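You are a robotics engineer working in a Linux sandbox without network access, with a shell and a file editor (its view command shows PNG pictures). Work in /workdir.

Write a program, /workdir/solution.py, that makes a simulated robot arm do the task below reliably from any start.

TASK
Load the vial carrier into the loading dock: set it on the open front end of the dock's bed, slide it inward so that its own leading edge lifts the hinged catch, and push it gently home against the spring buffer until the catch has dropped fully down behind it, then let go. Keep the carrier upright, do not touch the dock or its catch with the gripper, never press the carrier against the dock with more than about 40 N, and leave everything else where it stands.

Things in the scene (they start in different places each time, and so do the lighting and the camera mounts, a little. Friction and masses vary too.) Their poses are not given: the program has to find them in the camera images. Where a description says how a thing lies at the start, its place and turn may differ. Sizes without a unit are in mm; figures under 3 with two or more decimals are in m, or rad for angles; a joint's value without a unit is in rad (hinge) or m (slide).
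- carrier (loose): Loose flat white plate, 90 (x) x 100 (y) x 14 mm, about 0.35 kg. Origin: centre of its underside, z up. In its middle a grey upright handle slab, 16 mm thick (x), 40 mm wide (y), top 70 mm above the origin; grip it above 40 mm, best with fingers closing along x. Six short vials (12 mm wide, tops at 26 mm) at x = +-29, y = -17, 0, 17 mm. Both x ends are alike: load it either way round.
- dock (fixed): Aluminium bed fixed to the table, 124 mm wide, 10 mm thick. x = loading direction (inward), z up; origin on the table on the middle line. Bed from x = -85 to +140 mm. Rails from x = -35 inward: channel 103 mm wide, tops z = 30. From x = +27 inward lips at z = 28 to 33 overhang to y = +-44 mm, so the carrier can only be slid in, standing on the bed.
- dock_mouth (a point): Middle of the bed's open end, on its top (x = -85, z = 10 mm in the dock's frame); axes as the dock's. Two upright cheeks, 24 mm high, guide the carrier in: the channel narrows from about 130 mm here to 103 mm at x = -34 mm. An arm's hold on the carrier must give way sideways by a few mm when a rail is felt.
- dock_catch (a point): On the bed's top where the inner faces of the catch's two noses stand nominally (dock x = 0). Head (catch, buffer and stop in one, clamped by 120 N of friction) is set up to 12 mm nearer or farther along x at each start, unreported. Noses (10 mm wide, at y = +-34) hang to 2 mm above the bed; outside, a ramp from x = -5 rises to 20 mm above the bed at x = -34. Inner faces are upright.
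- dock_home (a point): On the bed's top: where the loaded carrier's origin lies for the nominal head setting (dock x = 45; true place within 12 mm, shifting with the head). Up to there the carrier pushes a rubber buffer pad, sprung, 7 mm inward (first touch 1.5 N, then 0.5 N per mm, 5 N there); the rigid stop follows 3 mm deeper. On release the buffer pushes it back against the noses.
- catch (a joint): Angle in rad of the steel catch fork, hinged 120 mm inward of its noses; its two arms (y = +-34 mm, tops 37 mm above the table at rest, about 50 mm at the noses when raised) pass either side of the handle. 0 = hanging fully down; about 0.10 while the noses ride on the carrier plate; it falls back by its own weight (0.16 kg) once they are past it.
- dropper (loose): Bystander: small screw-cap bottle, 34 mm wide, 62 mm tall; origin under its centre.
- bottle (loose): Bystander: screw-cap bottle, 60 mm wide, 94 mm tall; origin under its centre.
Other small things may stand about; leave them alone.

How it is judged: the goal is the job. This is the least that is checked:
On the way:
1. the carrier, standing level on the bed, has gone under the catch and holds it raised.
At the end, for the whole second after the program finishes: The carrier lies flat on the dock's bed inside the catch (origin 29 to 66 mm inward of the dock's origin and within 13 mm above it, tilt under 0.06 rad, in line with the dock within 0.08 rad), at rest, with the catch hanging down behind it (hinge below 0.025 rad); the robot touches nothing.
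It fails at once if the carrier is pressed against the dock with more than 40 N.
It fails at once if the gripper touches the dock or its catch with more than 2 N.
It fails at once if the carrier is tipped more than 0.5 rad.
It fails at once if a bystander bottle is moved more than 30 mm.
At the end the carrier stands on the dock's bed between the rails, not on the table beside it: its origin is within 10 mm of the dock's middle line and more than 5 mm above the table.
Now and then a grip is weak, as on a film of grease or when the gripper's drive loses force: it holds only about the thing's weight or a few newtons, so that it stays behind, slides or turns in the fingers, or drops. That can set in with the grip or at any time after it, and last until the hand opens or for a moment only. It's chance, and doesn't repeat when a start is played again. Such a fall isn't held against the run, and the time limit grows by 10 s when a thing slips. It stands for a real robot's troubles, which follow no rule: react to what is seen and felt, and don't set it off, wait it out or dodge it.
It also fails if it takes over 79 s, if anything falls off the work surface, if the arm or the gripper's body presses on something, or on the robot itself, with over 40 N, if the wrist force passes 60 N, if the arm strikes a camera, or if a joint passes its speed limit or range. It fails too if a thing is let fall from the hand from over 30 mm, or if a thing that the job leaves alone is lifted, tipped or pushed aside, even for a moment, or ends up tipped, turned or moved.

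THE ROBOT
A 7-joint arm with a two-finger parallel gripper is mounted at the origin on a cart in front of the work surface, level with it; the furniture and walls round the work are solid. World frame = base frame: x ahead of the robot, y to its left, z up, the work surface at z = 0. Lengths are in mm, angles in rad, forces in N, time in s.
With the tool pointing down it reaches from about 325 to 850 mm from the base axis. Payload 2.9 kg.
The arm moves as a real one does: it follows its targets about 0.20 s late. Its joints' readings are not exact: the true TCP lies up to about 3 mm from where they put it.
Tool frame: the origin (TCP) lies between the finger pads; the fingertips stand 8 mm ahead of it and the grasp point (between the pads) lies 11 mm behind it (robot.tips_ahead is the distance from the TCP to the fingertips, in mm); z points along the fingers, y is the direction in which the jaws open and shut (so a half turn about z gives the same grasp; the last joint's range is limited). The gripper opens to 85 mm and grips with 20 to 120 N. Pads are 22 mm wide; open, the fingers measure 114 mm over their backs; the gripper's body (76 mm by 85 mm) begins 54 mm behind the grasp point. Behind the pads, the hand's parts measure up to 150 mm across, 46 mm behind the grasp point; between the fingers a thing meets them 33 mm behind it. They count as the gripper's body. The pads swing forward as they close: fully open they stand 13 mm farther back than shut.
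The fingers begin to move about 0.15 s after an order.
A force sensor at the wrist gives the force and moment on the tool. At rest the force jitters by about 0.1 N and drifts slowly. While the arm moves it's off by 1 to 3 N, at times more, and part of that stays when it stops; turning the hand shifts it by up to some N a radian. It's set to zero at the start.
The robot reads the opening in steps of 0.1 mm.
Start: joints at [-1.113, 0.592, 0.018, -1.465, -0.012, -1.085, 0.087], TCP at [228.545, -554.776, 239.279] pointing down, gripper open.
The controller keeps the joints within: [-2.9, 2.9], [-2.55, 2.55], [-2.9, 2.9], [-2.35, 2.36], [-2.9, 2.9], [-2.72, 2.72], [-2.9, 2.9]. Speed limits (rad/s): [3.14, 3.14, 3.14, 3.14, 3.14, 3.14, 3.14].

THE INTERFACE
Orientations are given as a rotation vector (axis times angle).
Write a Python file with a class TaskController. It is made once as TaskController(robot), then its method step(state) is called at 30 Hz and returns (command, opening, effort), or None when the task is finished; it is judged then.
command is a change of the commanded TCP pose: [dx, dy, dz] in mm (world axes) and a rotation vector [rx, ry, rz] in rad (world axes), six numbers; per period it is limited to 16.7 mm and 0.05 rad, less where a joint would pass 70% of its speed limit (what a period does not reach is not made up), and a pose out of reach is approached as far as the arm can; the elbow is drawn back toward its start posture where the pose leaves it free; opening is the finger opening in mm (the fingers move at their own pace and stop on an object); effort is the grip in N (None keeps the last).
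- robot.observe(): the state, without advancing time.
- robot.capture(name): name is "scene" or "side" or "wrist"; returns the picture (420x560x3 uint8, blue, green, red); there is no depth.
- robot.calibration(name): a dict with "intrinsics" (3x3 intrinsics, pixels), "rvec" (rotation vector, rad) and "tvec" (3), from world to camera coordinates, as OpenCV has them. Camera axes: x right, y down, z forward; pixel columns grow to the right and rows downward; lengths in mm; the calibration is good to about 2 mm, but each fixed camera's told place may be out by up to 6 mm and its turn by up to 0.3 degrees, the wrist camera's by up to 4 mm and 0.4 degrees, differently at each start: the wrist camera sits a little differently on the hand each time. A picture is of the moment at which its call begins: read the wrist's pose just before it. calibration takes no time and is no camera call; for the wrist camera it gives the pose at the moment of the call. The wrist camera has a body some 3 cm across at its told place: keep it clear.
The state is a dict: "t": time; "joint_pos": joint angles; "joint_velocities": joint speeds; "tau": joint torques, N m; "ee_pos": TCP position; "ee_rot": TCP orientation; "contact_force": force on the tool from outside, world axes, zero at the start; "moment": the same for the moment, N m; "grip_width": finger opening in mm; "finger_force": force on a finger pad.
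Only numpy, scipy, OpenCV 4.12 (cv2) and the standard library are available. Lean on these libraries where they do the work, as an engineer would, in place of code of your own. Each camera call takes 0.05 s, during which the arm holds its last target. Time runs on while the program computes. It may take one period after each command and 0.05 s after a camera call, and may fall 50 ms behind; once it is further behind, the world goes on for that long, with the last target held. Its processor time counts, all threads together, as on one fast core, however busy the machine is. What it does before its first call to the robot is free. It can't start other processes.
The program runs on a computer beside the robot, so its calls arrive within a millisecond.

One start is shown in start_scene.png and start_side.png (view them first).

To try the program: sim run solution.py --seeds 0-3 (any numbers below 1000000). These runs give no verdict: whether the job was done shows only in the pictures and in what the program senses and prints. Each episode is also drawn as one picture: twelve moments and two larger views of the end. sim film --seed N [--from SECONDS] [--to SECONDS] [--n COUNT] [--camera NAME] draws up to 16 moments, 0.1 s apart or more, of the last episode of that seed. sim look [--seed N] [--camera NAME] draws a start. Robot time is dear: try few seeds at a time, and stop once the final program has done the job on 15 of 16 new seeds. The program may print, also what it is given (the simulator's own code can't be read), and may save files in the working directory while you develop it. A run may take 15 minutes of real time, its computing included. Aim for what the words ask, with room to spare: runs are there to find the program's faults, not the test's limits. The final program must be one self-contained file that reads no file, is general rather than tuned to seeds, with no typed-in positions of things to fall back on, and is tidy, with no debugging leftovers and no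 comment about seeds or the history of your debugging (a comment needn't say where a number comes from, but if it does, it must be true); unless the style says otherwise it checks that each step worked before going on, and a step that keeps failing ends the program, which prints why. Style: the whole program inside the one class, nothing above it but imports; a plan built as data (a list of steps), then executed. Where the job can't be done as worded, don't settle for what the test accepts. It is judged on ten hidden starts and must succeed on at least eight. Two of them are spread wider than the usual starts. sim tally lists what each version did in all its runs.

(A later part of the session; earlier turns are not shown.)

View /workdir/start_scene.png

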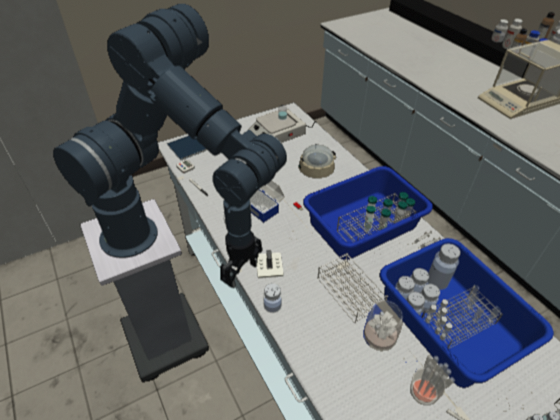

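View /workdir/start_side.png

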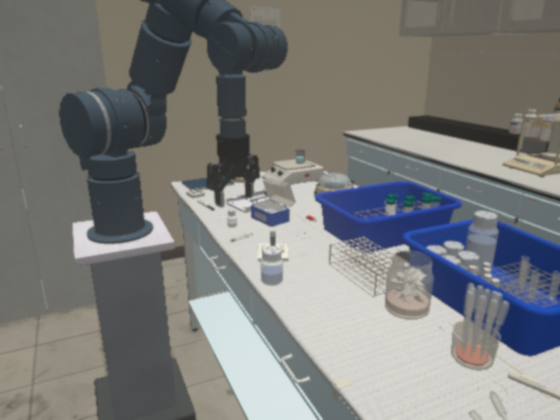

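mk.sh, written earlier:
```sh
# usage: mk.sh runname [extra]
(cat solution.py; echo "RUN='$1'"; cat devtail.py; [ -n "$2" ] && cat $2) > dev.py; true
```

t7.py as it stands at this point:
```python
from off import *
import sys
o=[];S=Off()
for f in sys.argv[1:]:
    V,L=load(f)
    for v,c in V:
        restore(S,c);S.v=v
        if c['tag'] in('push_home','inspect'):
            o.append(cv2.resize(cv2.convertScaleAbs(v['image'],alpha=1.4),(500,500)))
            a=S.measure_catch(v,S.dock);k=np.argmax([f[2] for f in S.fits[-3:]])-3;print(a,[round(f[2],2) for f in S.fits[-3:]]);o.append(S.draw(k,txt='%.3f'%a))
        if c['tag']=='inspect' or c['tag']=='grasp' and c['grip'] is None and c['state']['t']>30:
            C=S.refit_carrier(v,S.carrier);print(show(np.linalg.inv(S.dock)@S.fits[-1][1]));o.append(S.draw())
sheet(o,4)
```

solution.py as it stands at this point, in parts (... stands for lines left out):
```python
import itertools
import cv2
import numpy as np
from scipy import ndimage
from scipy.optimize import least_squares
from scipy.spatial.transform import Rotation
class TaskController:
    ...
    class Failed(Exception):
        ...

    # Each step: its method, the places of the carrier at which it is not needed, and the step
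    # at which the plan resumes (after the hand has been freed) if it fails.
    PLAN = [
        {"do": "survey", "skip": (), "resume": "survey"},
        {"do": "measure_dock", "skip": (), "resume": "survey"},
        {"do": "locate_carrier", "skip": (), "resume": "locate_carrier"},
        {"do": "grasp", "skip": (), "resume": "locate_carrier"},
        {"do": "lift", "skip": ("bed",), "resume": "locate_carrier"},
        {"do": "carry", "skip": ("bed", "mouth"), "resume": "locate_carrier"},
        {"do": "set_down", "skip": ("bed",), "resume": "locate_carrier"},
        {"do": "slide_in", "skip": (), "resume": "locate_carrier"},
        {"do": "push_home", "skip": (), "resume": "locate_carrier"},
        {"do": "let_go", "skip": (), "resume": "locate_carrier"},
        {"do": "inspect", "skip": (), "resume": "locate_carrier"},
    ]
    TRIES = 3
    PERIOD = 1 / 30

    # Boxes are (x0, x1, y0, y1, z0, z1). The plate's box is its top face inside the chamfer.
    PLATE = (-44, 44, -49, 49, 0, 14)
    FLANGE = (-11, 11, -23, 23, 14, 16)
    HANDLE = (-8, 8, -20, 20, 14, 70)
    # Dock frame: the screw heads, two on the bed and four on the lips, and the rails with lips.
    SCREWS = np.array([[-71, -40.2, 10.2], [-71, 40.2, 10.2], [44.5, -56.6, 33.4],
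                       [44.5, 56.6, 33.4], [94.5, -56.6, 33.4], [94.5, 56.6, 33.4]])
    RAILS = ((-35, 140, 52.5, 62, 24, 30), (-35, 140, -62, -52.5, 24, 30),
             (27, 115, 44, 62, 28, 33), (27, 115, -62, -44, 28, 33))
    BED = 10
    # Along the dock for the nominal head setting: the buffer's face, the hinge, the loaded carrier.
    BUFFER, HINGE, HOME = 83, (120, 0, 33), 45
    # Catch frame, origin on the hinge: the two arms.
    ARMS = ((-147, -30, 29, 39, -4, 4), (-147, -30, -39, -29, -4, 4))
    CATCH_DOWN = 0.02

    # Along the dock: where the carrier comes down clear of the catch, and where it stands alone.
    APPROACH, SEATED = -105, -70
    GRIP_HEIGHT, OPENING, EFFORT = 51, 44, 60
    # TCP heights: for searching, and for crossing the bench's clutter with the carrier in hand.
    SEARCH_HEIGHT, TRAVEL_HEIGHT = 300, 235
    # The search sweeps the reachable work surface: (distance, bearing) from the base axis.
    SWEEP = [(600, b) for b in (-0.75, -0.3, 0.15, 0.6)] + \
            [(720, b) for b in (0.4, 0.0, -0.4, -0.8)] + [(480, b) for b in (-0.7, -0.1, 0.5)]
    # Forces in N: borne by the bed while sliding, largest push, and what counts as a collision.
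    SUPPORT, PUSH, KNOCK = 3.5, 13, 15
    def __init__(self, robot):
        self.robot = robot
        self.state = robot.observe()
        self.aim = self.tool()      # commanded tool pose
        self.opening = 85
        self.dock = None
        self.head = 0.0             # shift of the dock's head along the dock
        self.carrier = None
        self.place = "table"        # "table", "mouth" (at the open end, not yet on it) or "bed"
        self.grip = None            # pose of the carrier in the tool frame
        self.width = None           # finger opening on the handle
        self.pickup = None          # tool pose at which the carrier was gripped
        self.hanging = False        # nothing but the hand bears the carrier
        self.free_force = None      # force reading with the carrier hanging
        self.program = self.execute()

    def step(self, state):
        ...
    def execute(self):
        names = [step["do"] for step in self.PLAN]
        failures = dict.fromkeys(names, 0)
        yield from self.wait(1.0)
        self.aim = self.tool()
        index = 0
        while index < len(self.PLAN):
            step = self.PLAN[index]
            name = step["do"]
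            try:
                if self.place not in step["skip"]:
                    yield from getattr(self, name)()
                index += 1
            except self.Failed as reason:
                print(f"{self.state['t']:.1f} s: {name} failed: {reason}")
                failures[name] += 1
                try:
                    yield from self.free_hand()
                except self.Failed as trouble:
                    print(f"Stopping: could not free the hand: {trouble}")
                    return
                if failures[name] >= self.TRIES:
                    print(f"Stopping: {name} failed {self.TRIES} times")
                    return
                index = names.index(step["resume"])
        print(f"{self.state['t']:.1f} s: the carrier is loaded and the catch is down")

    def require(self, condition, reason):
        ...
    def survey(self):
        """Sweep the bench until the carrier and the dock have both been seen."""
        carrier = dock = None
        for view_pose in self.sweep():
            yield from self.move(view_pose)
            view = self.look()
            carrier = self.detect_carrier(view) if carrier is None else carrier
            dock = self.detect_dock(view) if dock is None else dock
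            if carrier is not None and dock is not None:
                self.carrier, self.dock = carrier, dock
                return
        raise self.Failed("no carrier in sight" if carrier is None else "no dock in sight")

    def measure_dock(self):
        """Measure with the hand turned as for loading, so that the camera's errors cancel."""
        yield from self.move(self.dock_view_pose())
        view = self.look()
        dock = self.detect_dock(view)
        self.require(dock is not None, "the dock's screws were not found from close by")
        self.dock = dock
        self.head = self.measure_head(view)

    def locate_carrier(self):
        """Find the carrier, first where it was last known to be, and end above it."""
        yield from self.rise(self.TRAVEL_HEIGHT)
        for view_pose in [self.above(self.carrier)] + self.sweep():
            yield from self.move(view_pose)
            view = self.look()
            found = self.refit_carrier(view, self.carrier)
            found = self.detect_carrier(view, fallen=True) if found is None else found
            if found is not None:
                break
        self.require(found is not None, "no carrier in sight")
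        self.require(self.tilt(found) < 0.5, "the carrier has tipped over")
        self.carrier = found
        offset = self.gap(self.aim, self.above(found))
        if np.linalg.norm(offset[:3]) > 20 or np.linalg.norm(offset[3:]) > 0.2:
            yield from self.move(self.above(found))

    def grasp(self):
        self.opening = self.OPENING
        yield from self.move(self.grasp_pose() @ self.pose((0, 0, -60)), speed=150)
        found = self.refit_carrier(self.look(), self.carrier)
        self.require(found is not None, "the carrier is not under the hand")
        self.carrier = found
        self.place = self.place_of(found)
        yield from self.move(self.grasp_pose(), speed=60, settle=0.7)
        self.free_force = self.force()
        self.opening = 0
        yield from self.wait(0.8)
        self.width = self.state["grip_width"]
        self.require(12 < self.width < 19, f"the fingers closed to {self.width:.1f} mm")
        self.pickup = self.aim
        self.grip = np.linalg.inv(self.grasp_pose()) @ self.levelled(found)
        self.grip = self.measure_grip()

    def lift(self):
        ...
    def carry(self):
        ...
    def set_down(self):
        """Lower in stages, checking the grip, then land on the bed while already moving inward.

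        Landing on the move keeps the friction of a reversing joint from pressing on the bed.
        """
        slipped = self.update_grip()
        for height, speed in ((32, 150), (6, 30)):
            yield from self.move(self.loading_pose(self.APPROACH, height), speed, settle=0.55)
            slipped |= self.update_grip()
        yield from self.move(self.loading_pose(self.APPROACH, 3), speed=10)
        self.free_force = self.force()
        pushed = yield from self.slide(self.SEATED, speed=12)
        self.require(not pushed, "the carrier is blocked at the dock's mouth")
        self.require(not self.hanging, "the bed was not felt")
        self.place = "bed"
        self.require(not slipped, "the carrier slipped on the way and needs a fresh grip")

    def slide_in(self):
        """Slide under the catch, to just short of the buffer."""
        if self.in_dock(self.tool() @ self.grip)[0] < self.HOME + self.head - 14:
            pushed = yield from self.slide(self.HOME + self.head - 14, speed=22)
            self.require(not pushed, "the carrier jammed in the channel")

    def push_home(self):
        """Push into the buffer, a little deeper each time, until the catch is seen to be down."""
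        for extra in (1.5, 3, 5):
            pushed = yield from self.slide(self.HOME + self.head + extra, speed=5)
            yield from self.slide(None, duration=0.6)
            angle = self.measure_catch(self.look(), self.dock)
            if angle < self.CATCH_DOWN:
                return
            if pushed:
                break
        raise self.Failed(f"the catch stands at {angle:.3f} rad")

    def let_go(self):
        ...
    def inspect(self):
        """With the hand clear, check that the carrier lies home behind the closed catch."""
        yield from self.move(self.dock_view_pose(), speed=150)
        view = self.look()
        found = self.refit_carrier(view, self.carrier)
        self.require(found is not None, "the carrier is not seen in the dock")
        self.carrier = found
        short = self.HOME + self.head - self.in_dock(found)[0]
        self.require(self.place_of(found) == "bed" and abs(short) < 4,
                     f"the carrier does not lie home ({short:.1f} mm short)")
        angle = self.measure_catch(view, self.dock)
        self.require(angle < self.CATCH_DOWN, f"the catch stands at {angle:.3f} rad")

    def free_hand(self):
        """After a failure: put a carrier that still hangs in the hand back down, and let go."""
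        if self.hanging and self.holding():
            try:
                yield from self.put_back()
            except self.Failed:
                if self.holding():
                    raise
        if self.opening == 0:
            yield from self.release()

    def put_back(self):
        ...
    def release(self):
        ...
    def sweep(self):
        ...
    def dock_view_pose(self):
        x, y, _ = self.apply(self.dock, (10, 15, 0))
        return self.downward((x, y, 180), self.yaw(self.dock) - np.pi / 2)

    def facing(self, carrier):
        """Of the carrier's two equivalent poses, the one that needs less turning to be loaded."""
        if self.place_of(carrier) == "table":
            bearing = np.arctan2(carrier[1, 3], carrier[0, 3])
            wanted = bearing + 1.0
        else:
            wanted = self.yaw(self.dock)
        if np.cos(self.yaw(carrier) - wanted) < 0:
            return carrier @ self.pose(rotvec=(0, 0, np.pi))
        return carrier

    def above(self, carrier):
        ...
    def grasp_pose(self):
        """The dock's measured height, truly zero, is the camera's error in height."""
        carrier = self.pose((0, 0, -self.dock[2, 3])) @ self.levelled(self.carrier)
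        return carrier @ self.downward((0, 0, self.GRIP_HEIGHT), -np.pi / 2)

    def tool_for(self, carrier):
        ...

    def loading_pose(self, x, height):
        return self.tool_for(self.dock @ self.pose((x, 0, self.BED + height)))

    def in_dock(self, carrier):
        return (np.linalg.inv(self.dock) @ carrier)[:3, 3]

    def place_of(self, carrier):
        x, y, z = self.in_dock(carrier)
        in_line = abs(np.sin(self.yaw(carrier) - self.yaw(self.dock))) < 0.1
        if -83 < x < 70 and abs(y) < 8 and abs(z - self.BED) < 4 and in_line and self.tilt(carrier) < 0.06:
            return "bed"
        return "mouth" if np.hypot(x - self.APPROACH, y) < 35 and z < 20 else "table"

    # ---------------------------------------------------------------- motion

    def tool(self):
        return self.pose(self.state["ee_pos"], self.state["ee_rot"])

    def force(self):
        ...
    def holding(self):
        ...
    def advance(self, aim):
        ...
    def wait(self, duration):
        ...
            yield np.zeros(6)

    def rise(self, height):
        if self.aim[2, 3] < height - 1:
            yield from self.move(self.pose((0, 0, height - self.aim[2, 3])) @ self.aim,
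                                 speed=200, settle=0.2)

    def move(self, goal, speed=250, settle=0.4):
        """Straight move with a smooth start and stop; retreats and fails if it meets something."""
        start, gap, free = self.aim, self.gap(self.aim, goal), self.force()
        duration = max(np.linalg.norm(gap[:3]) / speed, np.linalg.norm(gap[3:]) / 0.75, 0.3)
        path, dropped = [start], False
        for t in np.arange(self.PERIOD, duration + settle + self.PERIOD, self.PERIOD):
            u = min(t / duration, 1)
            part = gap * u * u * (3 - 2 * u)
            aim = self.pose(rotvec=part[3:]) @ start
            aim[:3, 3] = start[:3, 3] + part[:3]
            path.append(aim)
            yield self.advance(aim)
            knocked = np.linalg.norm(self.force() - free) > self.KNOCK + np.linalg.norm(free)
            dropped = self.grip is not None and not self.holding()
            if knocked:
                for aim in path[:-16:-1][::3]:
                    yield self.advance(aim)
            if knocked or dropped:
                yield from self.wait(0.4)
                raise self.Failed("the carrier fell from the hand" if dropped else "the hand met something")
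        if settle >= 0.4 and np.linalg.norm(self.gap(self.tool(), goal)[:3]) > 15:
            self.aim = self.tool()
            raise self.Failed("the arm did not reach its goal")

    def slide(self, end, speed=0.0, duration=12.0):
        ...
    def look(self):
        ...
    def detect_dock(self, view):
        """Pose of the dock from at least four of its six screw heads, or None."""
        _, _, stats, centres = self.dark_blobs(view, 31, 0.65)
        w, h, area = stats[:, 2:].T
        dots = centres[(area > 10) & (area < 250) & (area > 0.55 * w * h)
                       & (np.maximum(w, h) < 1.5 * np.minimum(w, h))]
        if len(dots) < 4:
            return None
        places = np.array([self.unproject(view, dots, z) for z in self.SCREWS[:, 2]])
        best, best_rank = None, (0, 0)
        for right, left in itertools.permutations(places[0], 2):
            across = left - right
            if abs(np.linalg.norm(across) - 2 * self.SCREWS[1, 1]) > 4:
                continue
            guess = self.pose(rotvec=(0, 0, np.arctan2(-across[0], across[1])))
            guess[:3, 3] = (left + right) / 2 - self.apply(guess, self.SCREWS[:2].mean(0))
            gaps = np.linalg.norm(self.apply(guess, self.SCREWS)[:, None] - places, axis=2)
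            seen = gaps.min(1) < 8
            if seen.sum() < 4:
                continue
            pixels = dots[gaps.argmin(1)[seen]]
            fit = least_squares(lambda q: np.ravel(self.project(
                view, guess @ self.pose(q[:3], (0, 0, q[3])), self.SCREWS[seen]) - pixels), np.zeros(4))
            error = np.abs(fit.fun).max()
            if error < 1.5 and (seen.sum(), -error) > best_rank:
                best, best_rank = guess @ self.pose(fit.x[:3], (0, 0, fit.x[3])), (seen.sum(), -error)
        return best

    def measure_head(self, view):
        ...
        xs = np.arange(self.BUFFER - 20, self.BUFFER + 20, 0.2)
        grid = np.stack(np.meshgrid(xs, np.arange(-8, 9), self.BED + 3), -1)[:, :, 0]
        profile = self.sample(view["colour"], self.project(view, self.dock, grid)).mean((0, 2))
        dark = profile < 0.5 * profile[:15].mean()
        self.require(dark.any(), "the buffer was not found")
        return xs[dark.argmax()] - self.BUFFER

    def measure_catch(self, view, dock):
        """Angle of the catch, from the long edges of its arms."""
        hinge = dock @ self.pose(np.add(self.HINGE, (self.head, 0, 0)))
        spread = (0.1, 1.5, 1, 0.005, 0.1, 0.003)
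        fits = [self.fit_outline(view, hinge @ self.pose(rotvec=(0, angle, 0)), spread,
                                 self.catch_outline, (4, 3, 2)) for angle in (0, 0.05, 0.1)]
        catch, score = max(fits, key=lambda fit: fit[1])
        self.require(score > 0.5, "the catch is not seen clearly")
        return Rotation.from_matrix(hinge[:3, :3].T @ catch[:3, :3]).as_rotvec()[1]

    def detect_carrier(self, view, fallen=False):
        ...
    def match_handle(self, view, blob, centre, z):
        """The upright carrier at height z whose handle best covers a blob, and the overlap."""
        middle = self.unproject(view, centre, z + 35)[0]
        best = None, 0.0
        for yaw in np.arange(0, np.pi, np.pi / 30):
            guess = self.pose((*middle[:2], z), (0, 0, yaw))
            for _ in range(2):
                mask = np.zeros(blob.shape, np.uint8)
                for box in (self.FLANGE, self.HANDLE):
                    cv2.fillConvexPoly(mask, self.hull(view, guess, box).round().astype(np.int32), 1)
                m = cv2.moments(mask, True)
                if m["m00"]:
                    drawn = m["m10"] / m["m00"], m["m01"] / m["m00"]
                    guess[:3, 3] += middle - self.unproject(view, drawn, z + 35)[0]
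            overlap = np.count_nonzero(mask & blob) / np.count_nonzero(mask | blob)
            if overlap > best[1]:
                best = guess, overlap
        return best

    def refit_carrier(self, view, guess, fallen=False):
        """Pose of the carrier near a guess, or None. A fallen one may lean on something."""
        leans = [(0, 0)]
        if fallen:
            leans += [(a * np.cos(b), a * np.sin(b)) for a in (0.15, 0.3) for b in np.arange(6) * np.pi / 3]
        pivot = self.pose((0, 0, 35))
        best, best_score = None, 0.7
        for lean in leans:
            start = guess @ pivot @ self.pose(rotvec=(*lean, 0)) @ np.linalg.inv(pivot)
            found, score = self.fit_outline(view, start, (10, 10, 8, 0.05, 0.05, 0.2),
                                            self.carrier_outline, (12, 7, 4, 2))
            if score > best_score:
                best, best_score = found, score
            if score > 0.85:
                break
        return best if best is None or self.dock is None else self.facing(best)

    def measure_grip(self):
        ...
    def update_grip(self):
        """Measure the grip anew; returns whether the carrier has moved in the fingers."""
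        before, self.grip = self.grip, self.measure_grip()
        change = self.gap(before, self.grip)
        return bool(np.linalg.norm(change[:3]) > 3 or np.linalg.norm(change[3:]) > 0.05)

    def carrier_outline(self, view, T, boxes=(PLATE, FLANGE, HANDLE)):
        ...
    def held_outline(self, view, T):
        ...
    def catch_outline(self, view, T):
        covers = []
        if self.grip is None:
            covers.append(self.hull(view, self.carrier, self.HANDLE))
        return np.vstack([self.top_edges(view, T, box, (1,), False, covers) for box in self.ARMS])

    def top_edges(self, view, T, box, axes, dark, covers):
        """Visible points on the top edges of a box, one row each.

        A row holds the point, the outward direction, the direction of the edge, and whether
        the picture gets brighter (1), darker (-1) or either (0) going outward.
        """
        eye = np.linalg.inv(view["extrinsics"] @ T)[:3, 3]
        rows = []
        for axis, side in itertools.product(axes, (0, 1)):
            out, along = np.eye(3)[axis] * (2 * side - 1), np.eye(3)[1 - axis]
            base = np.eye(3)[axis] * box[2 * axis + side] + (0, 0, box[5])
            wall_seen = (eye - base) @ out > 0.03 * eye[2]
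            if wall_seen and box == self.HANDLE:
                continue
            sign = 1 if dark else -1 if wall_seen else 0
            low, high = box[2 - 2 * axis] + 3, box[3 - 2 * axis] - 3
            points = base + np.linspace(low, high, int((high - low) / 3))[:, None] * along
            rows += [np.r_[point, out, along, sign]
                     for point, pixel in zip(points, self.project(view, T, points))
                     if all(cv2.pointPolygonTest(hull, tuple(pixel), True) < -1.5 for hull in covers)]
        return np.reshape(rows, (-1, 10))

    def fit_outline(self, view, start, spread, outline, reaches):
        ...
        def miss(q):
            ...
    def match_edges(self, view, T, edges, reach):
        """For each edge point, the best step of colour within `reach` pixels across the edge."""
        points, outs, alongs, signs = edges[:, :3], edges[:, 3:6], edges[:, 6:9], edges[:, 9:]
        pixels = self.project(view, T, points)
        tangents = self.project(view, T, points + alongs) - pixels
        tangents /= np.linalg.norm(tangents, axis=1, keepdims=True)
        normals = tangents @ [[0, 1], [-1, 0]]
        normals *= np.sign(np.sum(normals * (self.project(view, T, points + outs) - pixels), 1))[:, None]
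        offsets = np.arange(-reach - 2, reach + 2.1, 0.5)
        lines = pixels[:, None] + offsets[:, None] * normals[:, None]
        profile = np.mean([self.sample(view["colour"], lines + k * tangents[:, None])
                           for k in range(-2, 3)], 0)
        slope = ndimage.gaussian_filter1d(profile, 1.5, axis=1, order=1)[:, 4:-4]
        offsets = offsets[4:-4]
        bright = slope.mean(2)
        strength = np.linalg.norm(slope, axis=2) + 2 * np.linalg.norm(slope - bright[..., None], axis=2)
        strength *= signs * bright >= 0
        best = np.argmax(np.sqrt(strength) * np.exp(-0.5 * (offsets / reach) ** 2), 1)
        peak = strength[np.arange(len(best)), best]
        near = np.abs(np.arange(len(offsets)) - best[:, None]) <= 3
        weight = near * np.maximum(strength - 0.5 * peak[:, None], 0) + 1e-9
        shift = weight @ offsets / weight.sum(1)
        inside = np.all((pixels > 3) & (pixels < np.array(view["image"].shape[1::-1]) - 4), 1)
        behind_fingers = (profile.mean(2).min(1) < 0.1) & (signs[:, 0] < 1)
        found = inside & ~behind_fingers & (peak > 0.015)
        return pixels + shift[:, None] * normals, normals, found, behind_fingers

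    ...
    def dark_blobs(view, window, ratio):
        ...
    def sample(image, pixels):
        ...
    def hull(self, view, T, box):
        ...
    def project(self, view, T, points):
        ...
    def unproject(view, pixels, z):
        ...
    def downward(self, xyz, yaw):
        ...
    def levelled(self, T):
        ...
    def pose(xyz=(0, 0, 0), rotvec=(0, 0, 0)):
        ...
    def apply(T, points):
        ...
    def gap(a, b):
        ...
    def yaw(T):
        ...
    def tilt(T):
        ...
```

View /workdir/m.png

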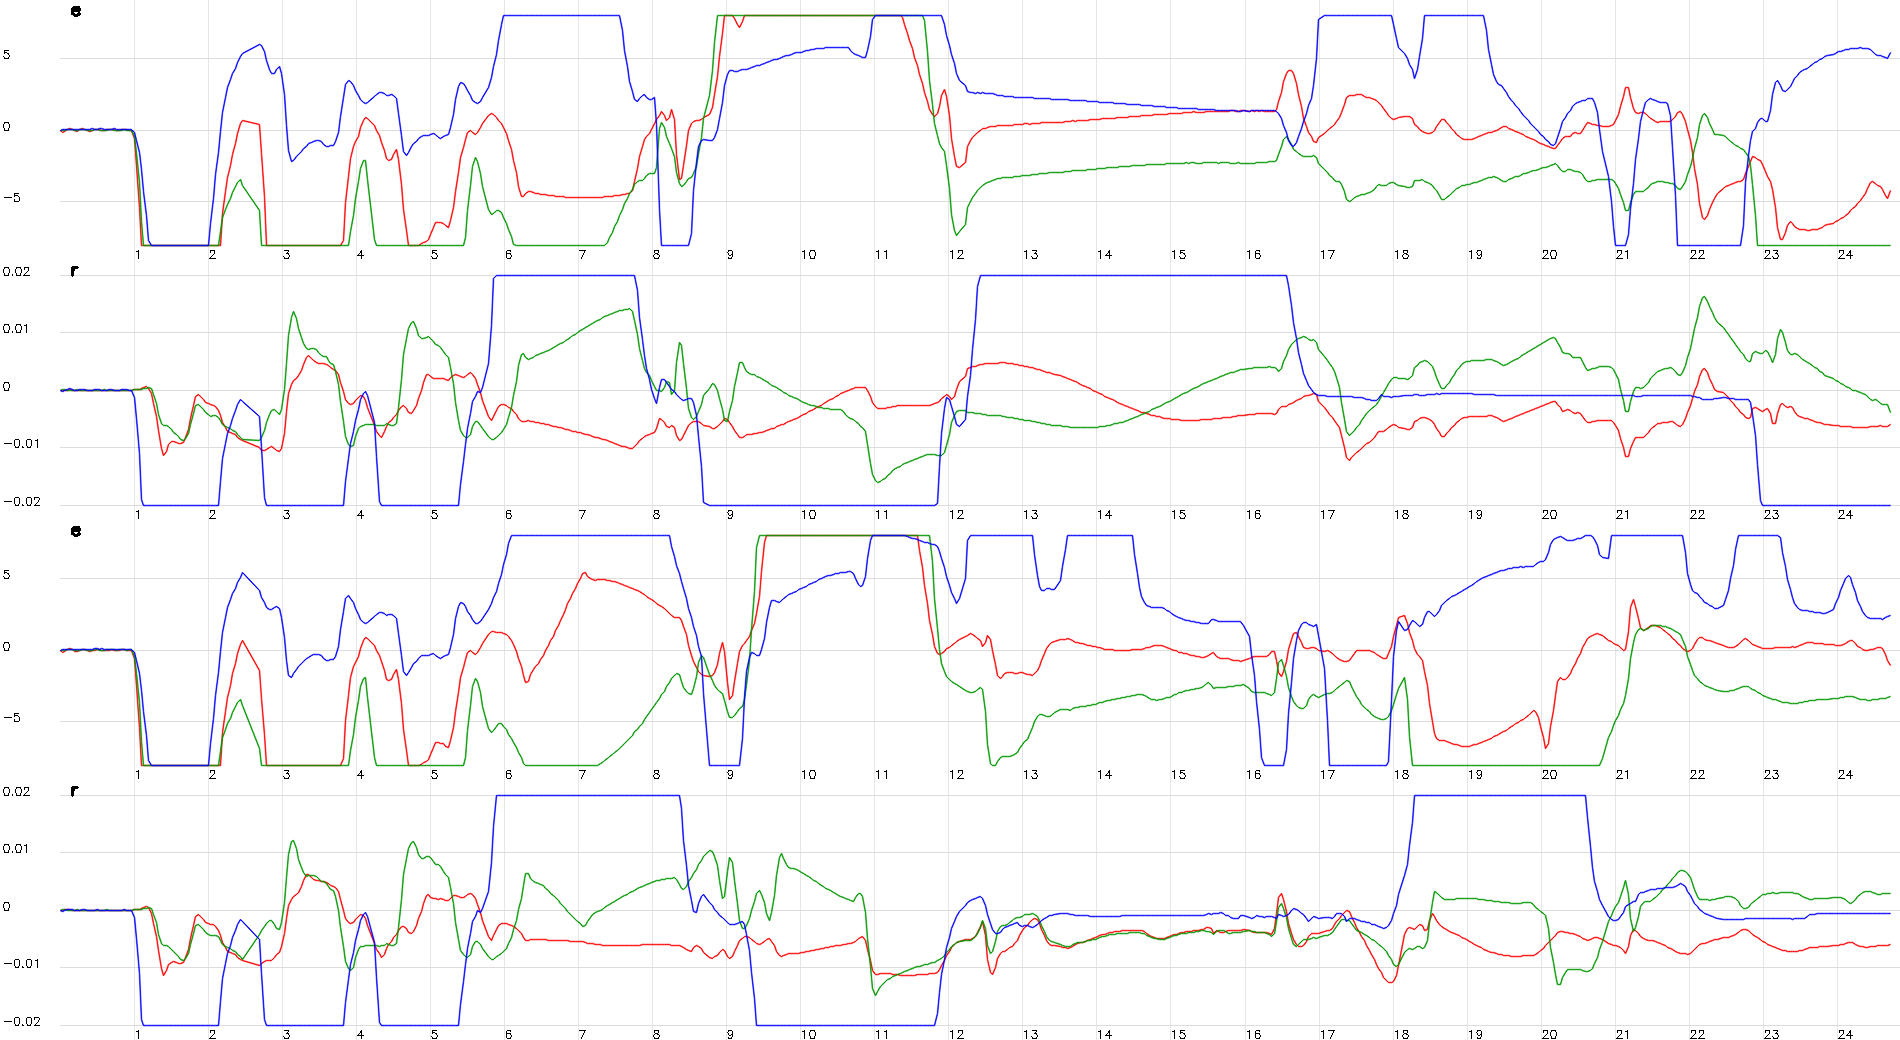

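```bash
cd /workdir; cat > ed.py <<'E'
def edit(pairs,f='solution.py'):
    s=open(f).read()
    for a,b in pairs:
        assert s.count(a)==1,(s.count(a),a)
        s=s.replace(a,b)
    open(f,'w').write(s)
E
cat > e1.py <<'E'
from ed import edit
edit([
('''        {"do": "grasp", "skip": (), "resume": "locate_carrier"},
        {"do": "lift", "skip": ("bed",), "resume": "locate_carrier"},
        {"do": "carry", "skip": ("bed", "mouth"), "resume": "locate_carrier"},
        {"do": "set_down", "skip": ("bed",), "resume": "locate_carrier"},
        {"do": "slide_in", "skip": (), "resume": "locate_carrier"},
        {"do": "push_home", "skip": (), "resume": "locate_carrier"},
        {"do": "let_go", "skip": (), "resume": "locate_carrier"},
''','''        {"do": "grasp", "skip": ("home",), "resume": "locate_carrier"},
        {"do": "lift", "skip": ("home", "bed"), "resume": "locate_carrier"},
        {"do": "carry", "skip": ("home", "bed", "mouth"), "resume": "locate_carrier"},
        {"do": "set_down", "skip": ("home", "bed"), "resume": "locate_carrier"},
        {"do": "slide_in", "skip": ("home",), "resume": "locate_carrier"},
        {"do": "push_home", "skip": ("home",), "resume": "locate_carrier"},
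        {"do": "let_go", "skip": ("home",), "resume": "locate_carrier"},
'''),
('''    PERIOD = 1 / 30
''','''    PERIOD = 1 / 30
    # The arm's target at the start. Commands add to it; the arm itself rests a few mm off it.
    START_TARGET = (228.545, -554.776, 239.279)
'''),
("GRIP_HEIGHT, OPENING, EFFORT = 51, 44, 60","GRIP_HEIGHT, OPENING, EFFORT = 53, 44, 60"),
('''        self.aim = self.tool()      # commanded tool pose
''','''        self.aim = self.downward(self.START_TARGET, self.yaw(self.tool()))  # commanded tool pose
'''),
('''# "table", "mouth" (at the open end, not yet on it) or "bed"''','''# "table", "mouth" (leaning on the open end), "bed" or "home"'''),
('''        self.width = None ''','''        self.off_centre = 0.0       # how far off the fingers' middle the camera sees a held handle
        self.width = None '''),
('''        yield from self.wait(1.0)
        self.aim = self.tool()
        index = 0''','''        index = 0'''),
('''                self.carrier, self.dock = carrier, dock
''','''                self.dock = dock
                self.carrier = self.facing(carrier)
'''),
('''        self.carrier = found
        offset = self.gap(self.aim, self.above(found))
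        if np.linalg.norm(offset[:3]) > 20 or np.linalg.norm(offset[3:]) > 0.2:
            yield from self.move(self.above(found))
''','''        self.carrier, self.place = self.facing(found), self.place_of(found)
        if self.place == "bed" and self.short_of_home(found) < 3 and self.catch_is_down(view):
            self.place = "home"
        offset = self.gap(self.aim, self.above(self.carrier))
        if np.linalg.norm(offset[:3]) > 20 or np.linalg.norm(offset[3:]) > 0.2:
            yield from self.move(self.above(self.carrier))
'''),
('''        self.carrier = found
        self.place = self.place_of(found)
        yield from self.move(self.grasp_pose(), speed=60, settle=0.7)
        self.free_force = self.force()
''','''        self.place = self.place_of(found)
        if self.place == "bed":
            found = self.dock @ self.pose((*self.in_dock(found)[:2], self.BED))
        self.carrier = self.levelled(found)
        yield from self.move(self.grasp_pose(), speed=60, exact=True)
        self.free_force = self.force() - (0, 0, self.SUPPORT)
'''),
('''        self.grip = np.linalg.inv(self.grasp_pose()) @ self.levelled(found)
        self.grip = self.measure_grip()
''','''        self.grip = np.linalg.inv(self.aim) @ self.carrier
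        if self.place != "bed":
            self.grip = self.measure_grip()
            self.off_centre = self.grip[1, 3]
'''),
('''        for height, speed in ((32, 150), (6, 30)):
            yield from self.move(self.loading_pose(self.APPROACH, height), speed, settle=0.55)
            slipped |= self.update_grip()
        yield from self.move(self.loading_pose(self.APPROACH, 3), speed=10)
        self.free_force = self.force()
        pushed = yield from self.slide(self.SEATED, speed=12)
        self.require(not pushed, "the carrier is blocked at the dock's mouth")
        self.require(not self.hanging, "the bed was not felt")
''','''        for height, speed in ((34, 150), (8, 30)):
            yield from self.move(self.loading_pose(self.APPROACH, height), speed, settle=0.55)
            slipped |= self.update_grip()
        yield from self.move(self.loading_pose(self.APPROACH, 4.5), speed=10, exact=True)
        self.free_force = self.force()
        pushed = yield from self.slide(self.SEATED, speed=12)
        self.require(not pushed, "the carrier is blocked at the dock's mouth")
        self.require(not self.hanging, "the bed was not felt")
'''),
('''        if self.in_dock(self.tool() @ self.grip)[0] < self.HOME + self.head - 14:
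            pushed = yield from self.slide(self.HOME + self.head - 14, speed=22)
            self.require(not pushed, "the carrier jammed in the channel")
''','''        if self.short_of_home(self.aim @ self.grip) > 14:
            pushed = yield from self.slide(self.HOME + self.head - 14, speed=22)
            self.require(not pushed, "the carrier jammed in the channel")
            yield from self.slide(None, duration=0.3)
            self.require(not self.catch_is_down(self.look()), "the carrier has not raised the catch")
'''),
('''            angle = self.measure_catch(self.look(), self.dock)
            if angle < self.CATCH_DOWN:
                return
            if pushed:
                break
        raise self.Failed(f"the catch stands at {angle:.3f} rad")
''','''            if self.catch_is_down(self.look()):
                return
            if pushed:
                break
        raise self.Failed("the catch has not dropped")
'''),
('''        short = self.HOME + self.head - self.in_dock(found)[0]
''','''        short = self.short_of_home(found)
'''),
('''        angle = self.measure_catch(view, self.dock)
        self.require(angle < self.CATCH_DOWN, f"the catch stands at {angle:.3f} rad")
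''','''        self.require(self.catch_is_down(view), "the catch is not down")
'''),
('''        if self.hanging and self.holding():
''','''        if self.hanging and self.holding() and self.place_of(self.tool() @ self.grip) == "table":
'''),
('''        return self.downward((x, y, 180), self.yaw(self.dock) - np.pi / 2)''','''        return self.downward((x, y, 170), self.yaw(self.dock) - np.pi / 2)'''),
('''        """Of the carrier's two equivalent poses, the one that needs less turning to be loaded."""
        if self.place_of(carrier) == "table":
            bearing = np.arctan2(carrier[1, 3], carrier[0, 3])
            wanted = bearing + 1.0
        else:
            wanted = self.yaw(self.dock)
''','''        """Of the carrier's two like poses, the nearer to the dock's that the last joint allows."""
        wanted = self.yaw(self.dock)
        if self.place_of(carrier) == "table":
            wanted = max(wanted, np.arctan2(carrier[1, 3], carrier[0, 3]) + 0.6)
'''),
('''        return carrier @ self.downward((0, 0, self.GRIP_HEIGHT), -np.pi / 2)
''','''        return carrier @ self.downward((self.off_centre, 0, self.GRIP_HEIGHT), -np.pi / 2)
'''),
('''    def place_of(self, carrier):
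        x, y, z = self.in_dock(carrier)
        in_line = abs(np.sin(self.yaw(carrier) - self.yaw(self.dock))) < 0.1
        if -83 < x < 70 and abs(y) < 8 and abs(z - self.BED) < 4 and in_line and self.tilt(carrier) < 0.06:
            return "bed"
        return "mouth" if np.hypot(x - self.APPROACH, y) < 35 and z < 20 else "table"
''','''    def short_of_home(self, carrier):
        return self.HOME + self.head - self.in_dock(carrier)[0]

    def place_of(self, carrier):
        """Anything low in the channel counts as on the bed: it must not be lifted from there."""
        x, y, z = self.in_dock(carrier)
        if z > self.BED + 12 or abs(y) > 30 or not self.APPROACH - 35 < x < 80:
            return "table"
        square = abs(np.sin(self.yaw(carrier) - self.yaw(self.dock))) < 0.15 and self.tilt(carrier) < 0.06
        return "bed" if x > self.SEATED or (x > -85 and square) else "mouth"
'''),
('''    def move(self, goal, speed=250, settle=0.4):
        """Straight move with a smooth start and stop; retreats and fails if it meets something."""
''','''    def move(self, goal, speed=250, settle=0.4, exact=False):
        """Straight move with a smooth start and stop; retreats and fails if it meets something.

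        An exact move gives the arm up to a second longer to work off its joints' friction.
        """
'''),
('''        path, dropped = [start], False
        for t in np.arange(self.PERIOD, duration + settle + self.PERIOD, self.PERIOD):
''','''        path = [start]
        for t in np.arange(self.PERIOD, duration + settle + exact + self.PERIOD, self.PERIOD):
            if t > duration + settle and np.linalg.norm(self.gap(self.tool(), goal)[:3]) < 0.8:
                break
'''),
('''    def measure_catch(self, view, dock):
        """Angle of the catch, from the long edges of its arms."""
        hinge = dock @ self.pose(np.add(self.HINGE, (self.head, 0, 0)))
        spread = (0.1, 1.5, 1, 0.005, 0.1, 0.003)
''','''    def catch_is_down(self, view):
        return self.measure_catch(view) < self.CATCH_DOWN

    def measure_catch(self, view):
        """Angle of the catch, from the long edges of its arms and the screws in the same picture."""
        dock = self.detect_dock(view)
        spread = (0.01, 0.2, 0.1, 0.0005, 0.1, 0.0002)
        if dock is None:
            dock, spread = self.dock, (0.01, 1.5, 0.5, 0.003, 0.1, 0.001)
        hinge = dock @ self.pose(np.add(self.HINGE, (self.head, 0, 0)))
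'''),
('''        leans = [(0, 0)]
''','''        if self.dock is not None and self.place_of(guess) == "bed":
            start = self.dock @ self.pose((*self.in_dock(guess)[:2], self.BED))
            found, score = self.fit_outline(view, start, (10, 3, 0.2, 0.001, 0.001, 0.02),
                                            self.carrier_outline, (12, 7, 4, 2))
            if score > 0.65:
                return found
        leans = [(0, 0)]
'''),
('''        return best if best is None or self.dock is None else self.facing(best)
''','''        return best
'''),
("np.linalg.norm(change[:3]) > 3 or","np.linalg.norm(change[:3]) > 4.5 or"),
('''        covers = []
        if self.grip is None:
            covers.append(self.hull(view, self.carrier, self.HANDLE))
        return np.vstack([self.top_edges(view, T, box, (1,), False, covers) for box in self.ARMS])
''','''        carrier = self.carrier if self.grip is None else view["tool"] @ self.grip
        covers = [self.hull(view, carrier, self.HANDLE)]
        edges = np.vstack([self.top_edges(view, T, box, (1,), False, covers) for box in self.ARMS])
        edges[edges[:, 9] == 0, 9] = 1      # the arms are darker than the bed and the plate
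        return edges
'''),
("(area < 250)","(area < 320)"),
('''(profile.mean(2).min(1) < 0.1) & (signs[:, 0] < 1)''','''(profile.mean(2).min(1) < 0.1) & (points[:, 2] <= self.PLATE[5])'''),
("ARMS = ((-147, -30, 29, 39, -4, 4), (-147, -30, -39, -29, -4, 4))","ARMS = ((-147, -30, 29.2, 38.8, -4, 4), (-147, -30, -38.8, -29.2, -4, 4))"),
])
E
python3 e1.py; sed -i 's/S.measure_catch(v,S.dock)/S.measure_catch(v)/; s/o.append(cv2.resize.*/print(show(np.linalg.inv(S.dock)@S.detect_dock(v)) if S.detect_dock(v) is not None else None)/' t7.py;  sed -i "s/c\['tag'\] in('push_home','inspect')/c['tag'] in('push_home','inspect','slide_in')/" t7.py; python3 t7.py d/a_*
```

View /workdir/m.png

```text
[0.  0.3 0. ] [ 0.  0. -0.]
-0.005655146463121095 [np.float64(0.93), np.float64(0.93), np.float64(0.93)]
[ 0.2  0.1 -0. ] [0. 0. 0.]
-0.011162499456632393 [np.float64(0.99), np.float64(0.99), np.float64(0.99)]
[39.8  0.3 10. ] [ 0.    -0.     0.002]
[0.3 0.7 0.9] [ 0.     0.    -0.001]
-0.0034016722479333532 [np.float64(0.93), np.float64(0.93), np.float64(0.92)]
[0.1 0.2 0.3] [ 0.     0.    -0.001]
-0.004102504341179875 [np.float64(0.99), np.float64(0.99), np.float64(0.99)]
[46.7 -0.1 10. ] [ 0.    -0.    -0.003]
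[47.   0.3 10. ] [-0. -0.  0.]
```

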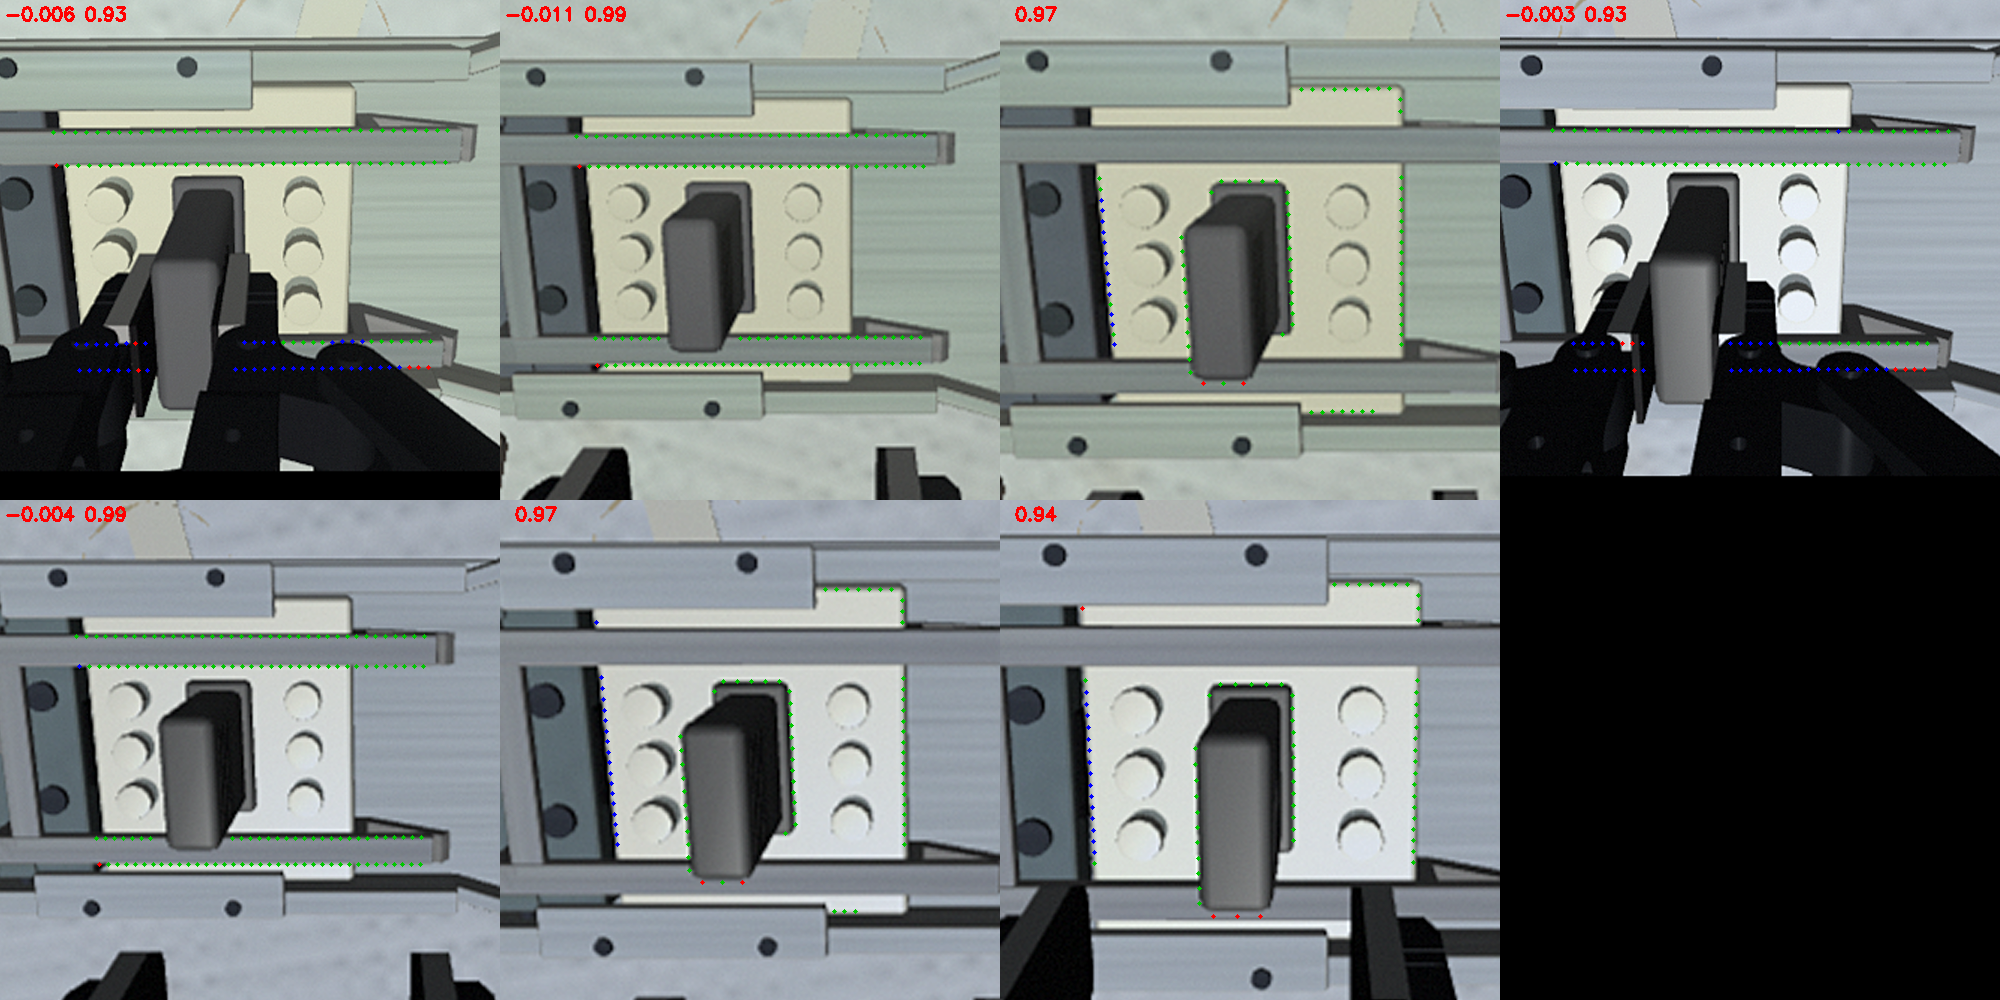

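```bash
cd /workdir; cat > e2.py <<'E'
from ed import edit
edit([
("CATCH_DOWN = 0.02","CATCH_DOWN = 0.015"),
('''        A row holds the point, the outward direction, the direction of the edge, and whether
        the picture gets brighter (1), darker (-1) or either (0) going outward.
''','''        A row holds the point, the outward direction, the direction of the edge, whether the
        picture gets brighter (1), darker (-1) or either (0) going outward, and whether the box
        is dark, so that black beside the edge need not be a finger.
'''),
("np.r_[point, out, along, sign]","np.r_[point, out, along, sign, dark]"),
("np.reshape(rows, (-1, 10))","np.reshape(rows, (-1, 11))"),
("points, outs, alongs, signs = edges[:, :3], edges[:, 3:6], edges[:, 6:9], edges[:, 9:]","points, outs, alongs, signs, dark = np.hsplit(edges, (3, 6, 9, 10))"),
("(points[:, 2] <= self.PLATE[5])","(dark[:, 0] == 0)"),
])
E
python3 e2.py; sh mk.sh b; sim run dev.py --seeds 2-5
```

```text
seed 2: ran (38.47 s, 0.18 s of it while the program computed)
  peaks (forces smoothed over 0.04 s; joint_speed as a share of its limit): {'wrist_N': 11.91, 'joint_speed': 0.47}
  printed:
    d/b_1799219512208835339.log
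    4.7 survey peak 3.9 
    7.7 measure_dock peak 2.4 [556.7 125.3  -2.7] [ 0.     0.    -0.161] head 2.2
    11.2 locate_carrier peak 3.3 [ 396.7 -468.8   -2.8] [ 0.012 -0.001  1.015]
    14.7 grasp peak 9.3 [ 1.4  2.8 53.2] [ 3.142  0.    -1.569] table
    15.7 lift peak 12.4 [ 1.4  2.8 53.3] [ 3.142  0.    -1.569] table
    19.6 carry peak 6.9 
    26.3 set_down peak 6.4 [ 1.2  2.3 55.6] [ 3.142  0.    -1.566] bed
       catch 0.097
    31.3 slide_in peak 3.3 
       catch 0.004
    35.0 push_home peak 11.1 
    36.2 let_go peak 7.1 
       catch -0.006
    37.1 inspect peak 2.3 [46.6  0.1 10. ] [ 0.    -0.    -0.002]
    37.1 s: the carrier is loaded and the catch is down
seed 3: ran (47.9 s, 0.12 s of it while the program computed)
  peaks (forces smoothed over 0.04 s; joint_speed as a share of its limit): {'wrist_N': 9.93, 'joint_speed': 0.34}
  printed:
    d/b_1799219512293763639.log
    4.7 survey peak 4.8 
    7.2 measure_dock peak 2.3 [492.4 132.5  -0.1] [0.    0.    0.112] head -10.0
    10.4 locate_carrier peak 4.0 [ 419.1 -387.7   -2.4] [ 0.01  -0.003 -0.368]
    13.9 grasp peak 12.0 [ 0.7  1.4 51.6] [-3.142  0.    -1.571] table
    14.9 s: lift failed: the carrier slipped in the fingers
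    19.4 free_hand peak 2.2 
    21.0 locate_carrier peak 3.8 [ 417.5 -387.1   -1.8] [ 0.015 -0.002 -0.368]
    25.1 grasp peak 3.2 [ 1.2  1.6 52.9] [ 3.142  0.    -1.57 ] table
    26.1 lift peak 5.2 [ 1.2  1.6 53. ] [-3.142  0.    -1.57 ] table
    29.5 carry peak 6.9 
    36.2 set_down peak 6.2 [ 1.7  1.7 52.4] [ 3.142  0.    -1.566] bed
       catch 0.097
    40.6 slide_in peak 5.2 
       catch 0.012
    44.4 push_home peak 8.1 
    45.7 let_go peak 8.4 
       catch -0.014
    46.5 inspect peak 2.5 [34.9  1.2 10.1] [ 0.    -0.012  0.001]
    46.5 s: the carrier is loaded and the catch is down
seed 4: ran (39.08 s)
  peaks (forces smoothed over 0.04 s; joint_speed as a share of its limit): {'wrist_N': 13.52, 'joint_speed': 0.36}
  printed:
    d/b_1799219512098151959.log
    4.5 survey peak 4.0 
    7.5 measure_dock peak 2.4 [541.8 170.   -5.1] [ 0.     0.    -0.161] head 2.4
    10.9 locate_carrier peak 3.6 [ 502.1 -400.6   -5.4] [ 0.012 -0.003  0.474]
    14.4 grasp peak 14.5 [ 0.2  1.6 58.8] [-3.142  0.    -1.574] table
    15.4 lift peak 13.7 [ 0.2  1.6 58.9] [-3.142  0.    -1.574] table
    19.2 carry peak 7.0 
    26.9 set_down peak 5.4 [ 0.3  1.7 59. ] [-3.142  0.    -1.574] bed
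       catch 0.095
    31.9 slide_in peak 3.9 
       catch -0.004
    35.6 push_home peak 7.5 
    36.8 let_go peak 7.8 
       catch -0.015
    37.7 inspect peak 3.4 [46.8  0.5 10. ] [ 0.    -0.    -0.001]
    37.7 s: the carrier is loaded and the catch is down
seed 5: ran (45.92 s, 0.27 s of it while the program computed)
  peaks (forces smoothed over 0.04 s; joint_speed as a share of its limit): {'wrist_N': 18.41, 'joint_speed': 0.33}
  printed:
    d/b_1799219512108881567.log
    4.8 survey peak 3.5 
    7.7 measure_dock peak 2.5 [493.6 119.   -3.7] [ 0.     0.    -0.054] head -11.0
    10.8 locate_carrier peak 3.7 [ 389.2 -389.7   -2.5] [ 0.011 -0.004 -1.618]
    14.3 grasp peak 20.2 [-1.7  2.6 52.9] [ 3.142  0.    -1.568] table
    15.3 s: lift failed: the carrier slipped in the fingers
    18.2 free_hand peak 7.4 
    19.7 locate_carrier peak 3.6 [ 390.6 -386.1   -2.1] [ 0.016 -0.005 -1.624]
    23.2 grasp peak 18.1 [ 0.7  2.8 57.4] [ 3.142  0.    -1.569] table
    24.2 lift peak 13.0 [-0.3  2.6 59.5] [ 3.142  0.    -1.568] table
    27.7 carry peak 8.1 
    34.4 set_down peak 5.3 [-0.3  2.6 59.4] [ 3.142  0.    -1.567] bed
       catch 0.100
    38.8 slide_in peak 4.3 
       catch -0.008
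    42.5 push_home peak 6.7 
    43.7 let_go peak 6.8 
       catch -0.006
    44.6 inspect peak 2.7 [33.2  0.1 11.7] [ 0.    -0.     0.002]
    44.6 s: the carrier is loaded and the catch is down
seed 2 drawn, picture: /workdir/pics/film_13_2.png
seed 3 drawn, picture: /workdir/pics/film_13_3.png
seed 4 drawn, picture: /workdir/pics/film_13_4.png
seed 5 drawn, picture: /workdir/pics/film_13_5.png
4 run
```

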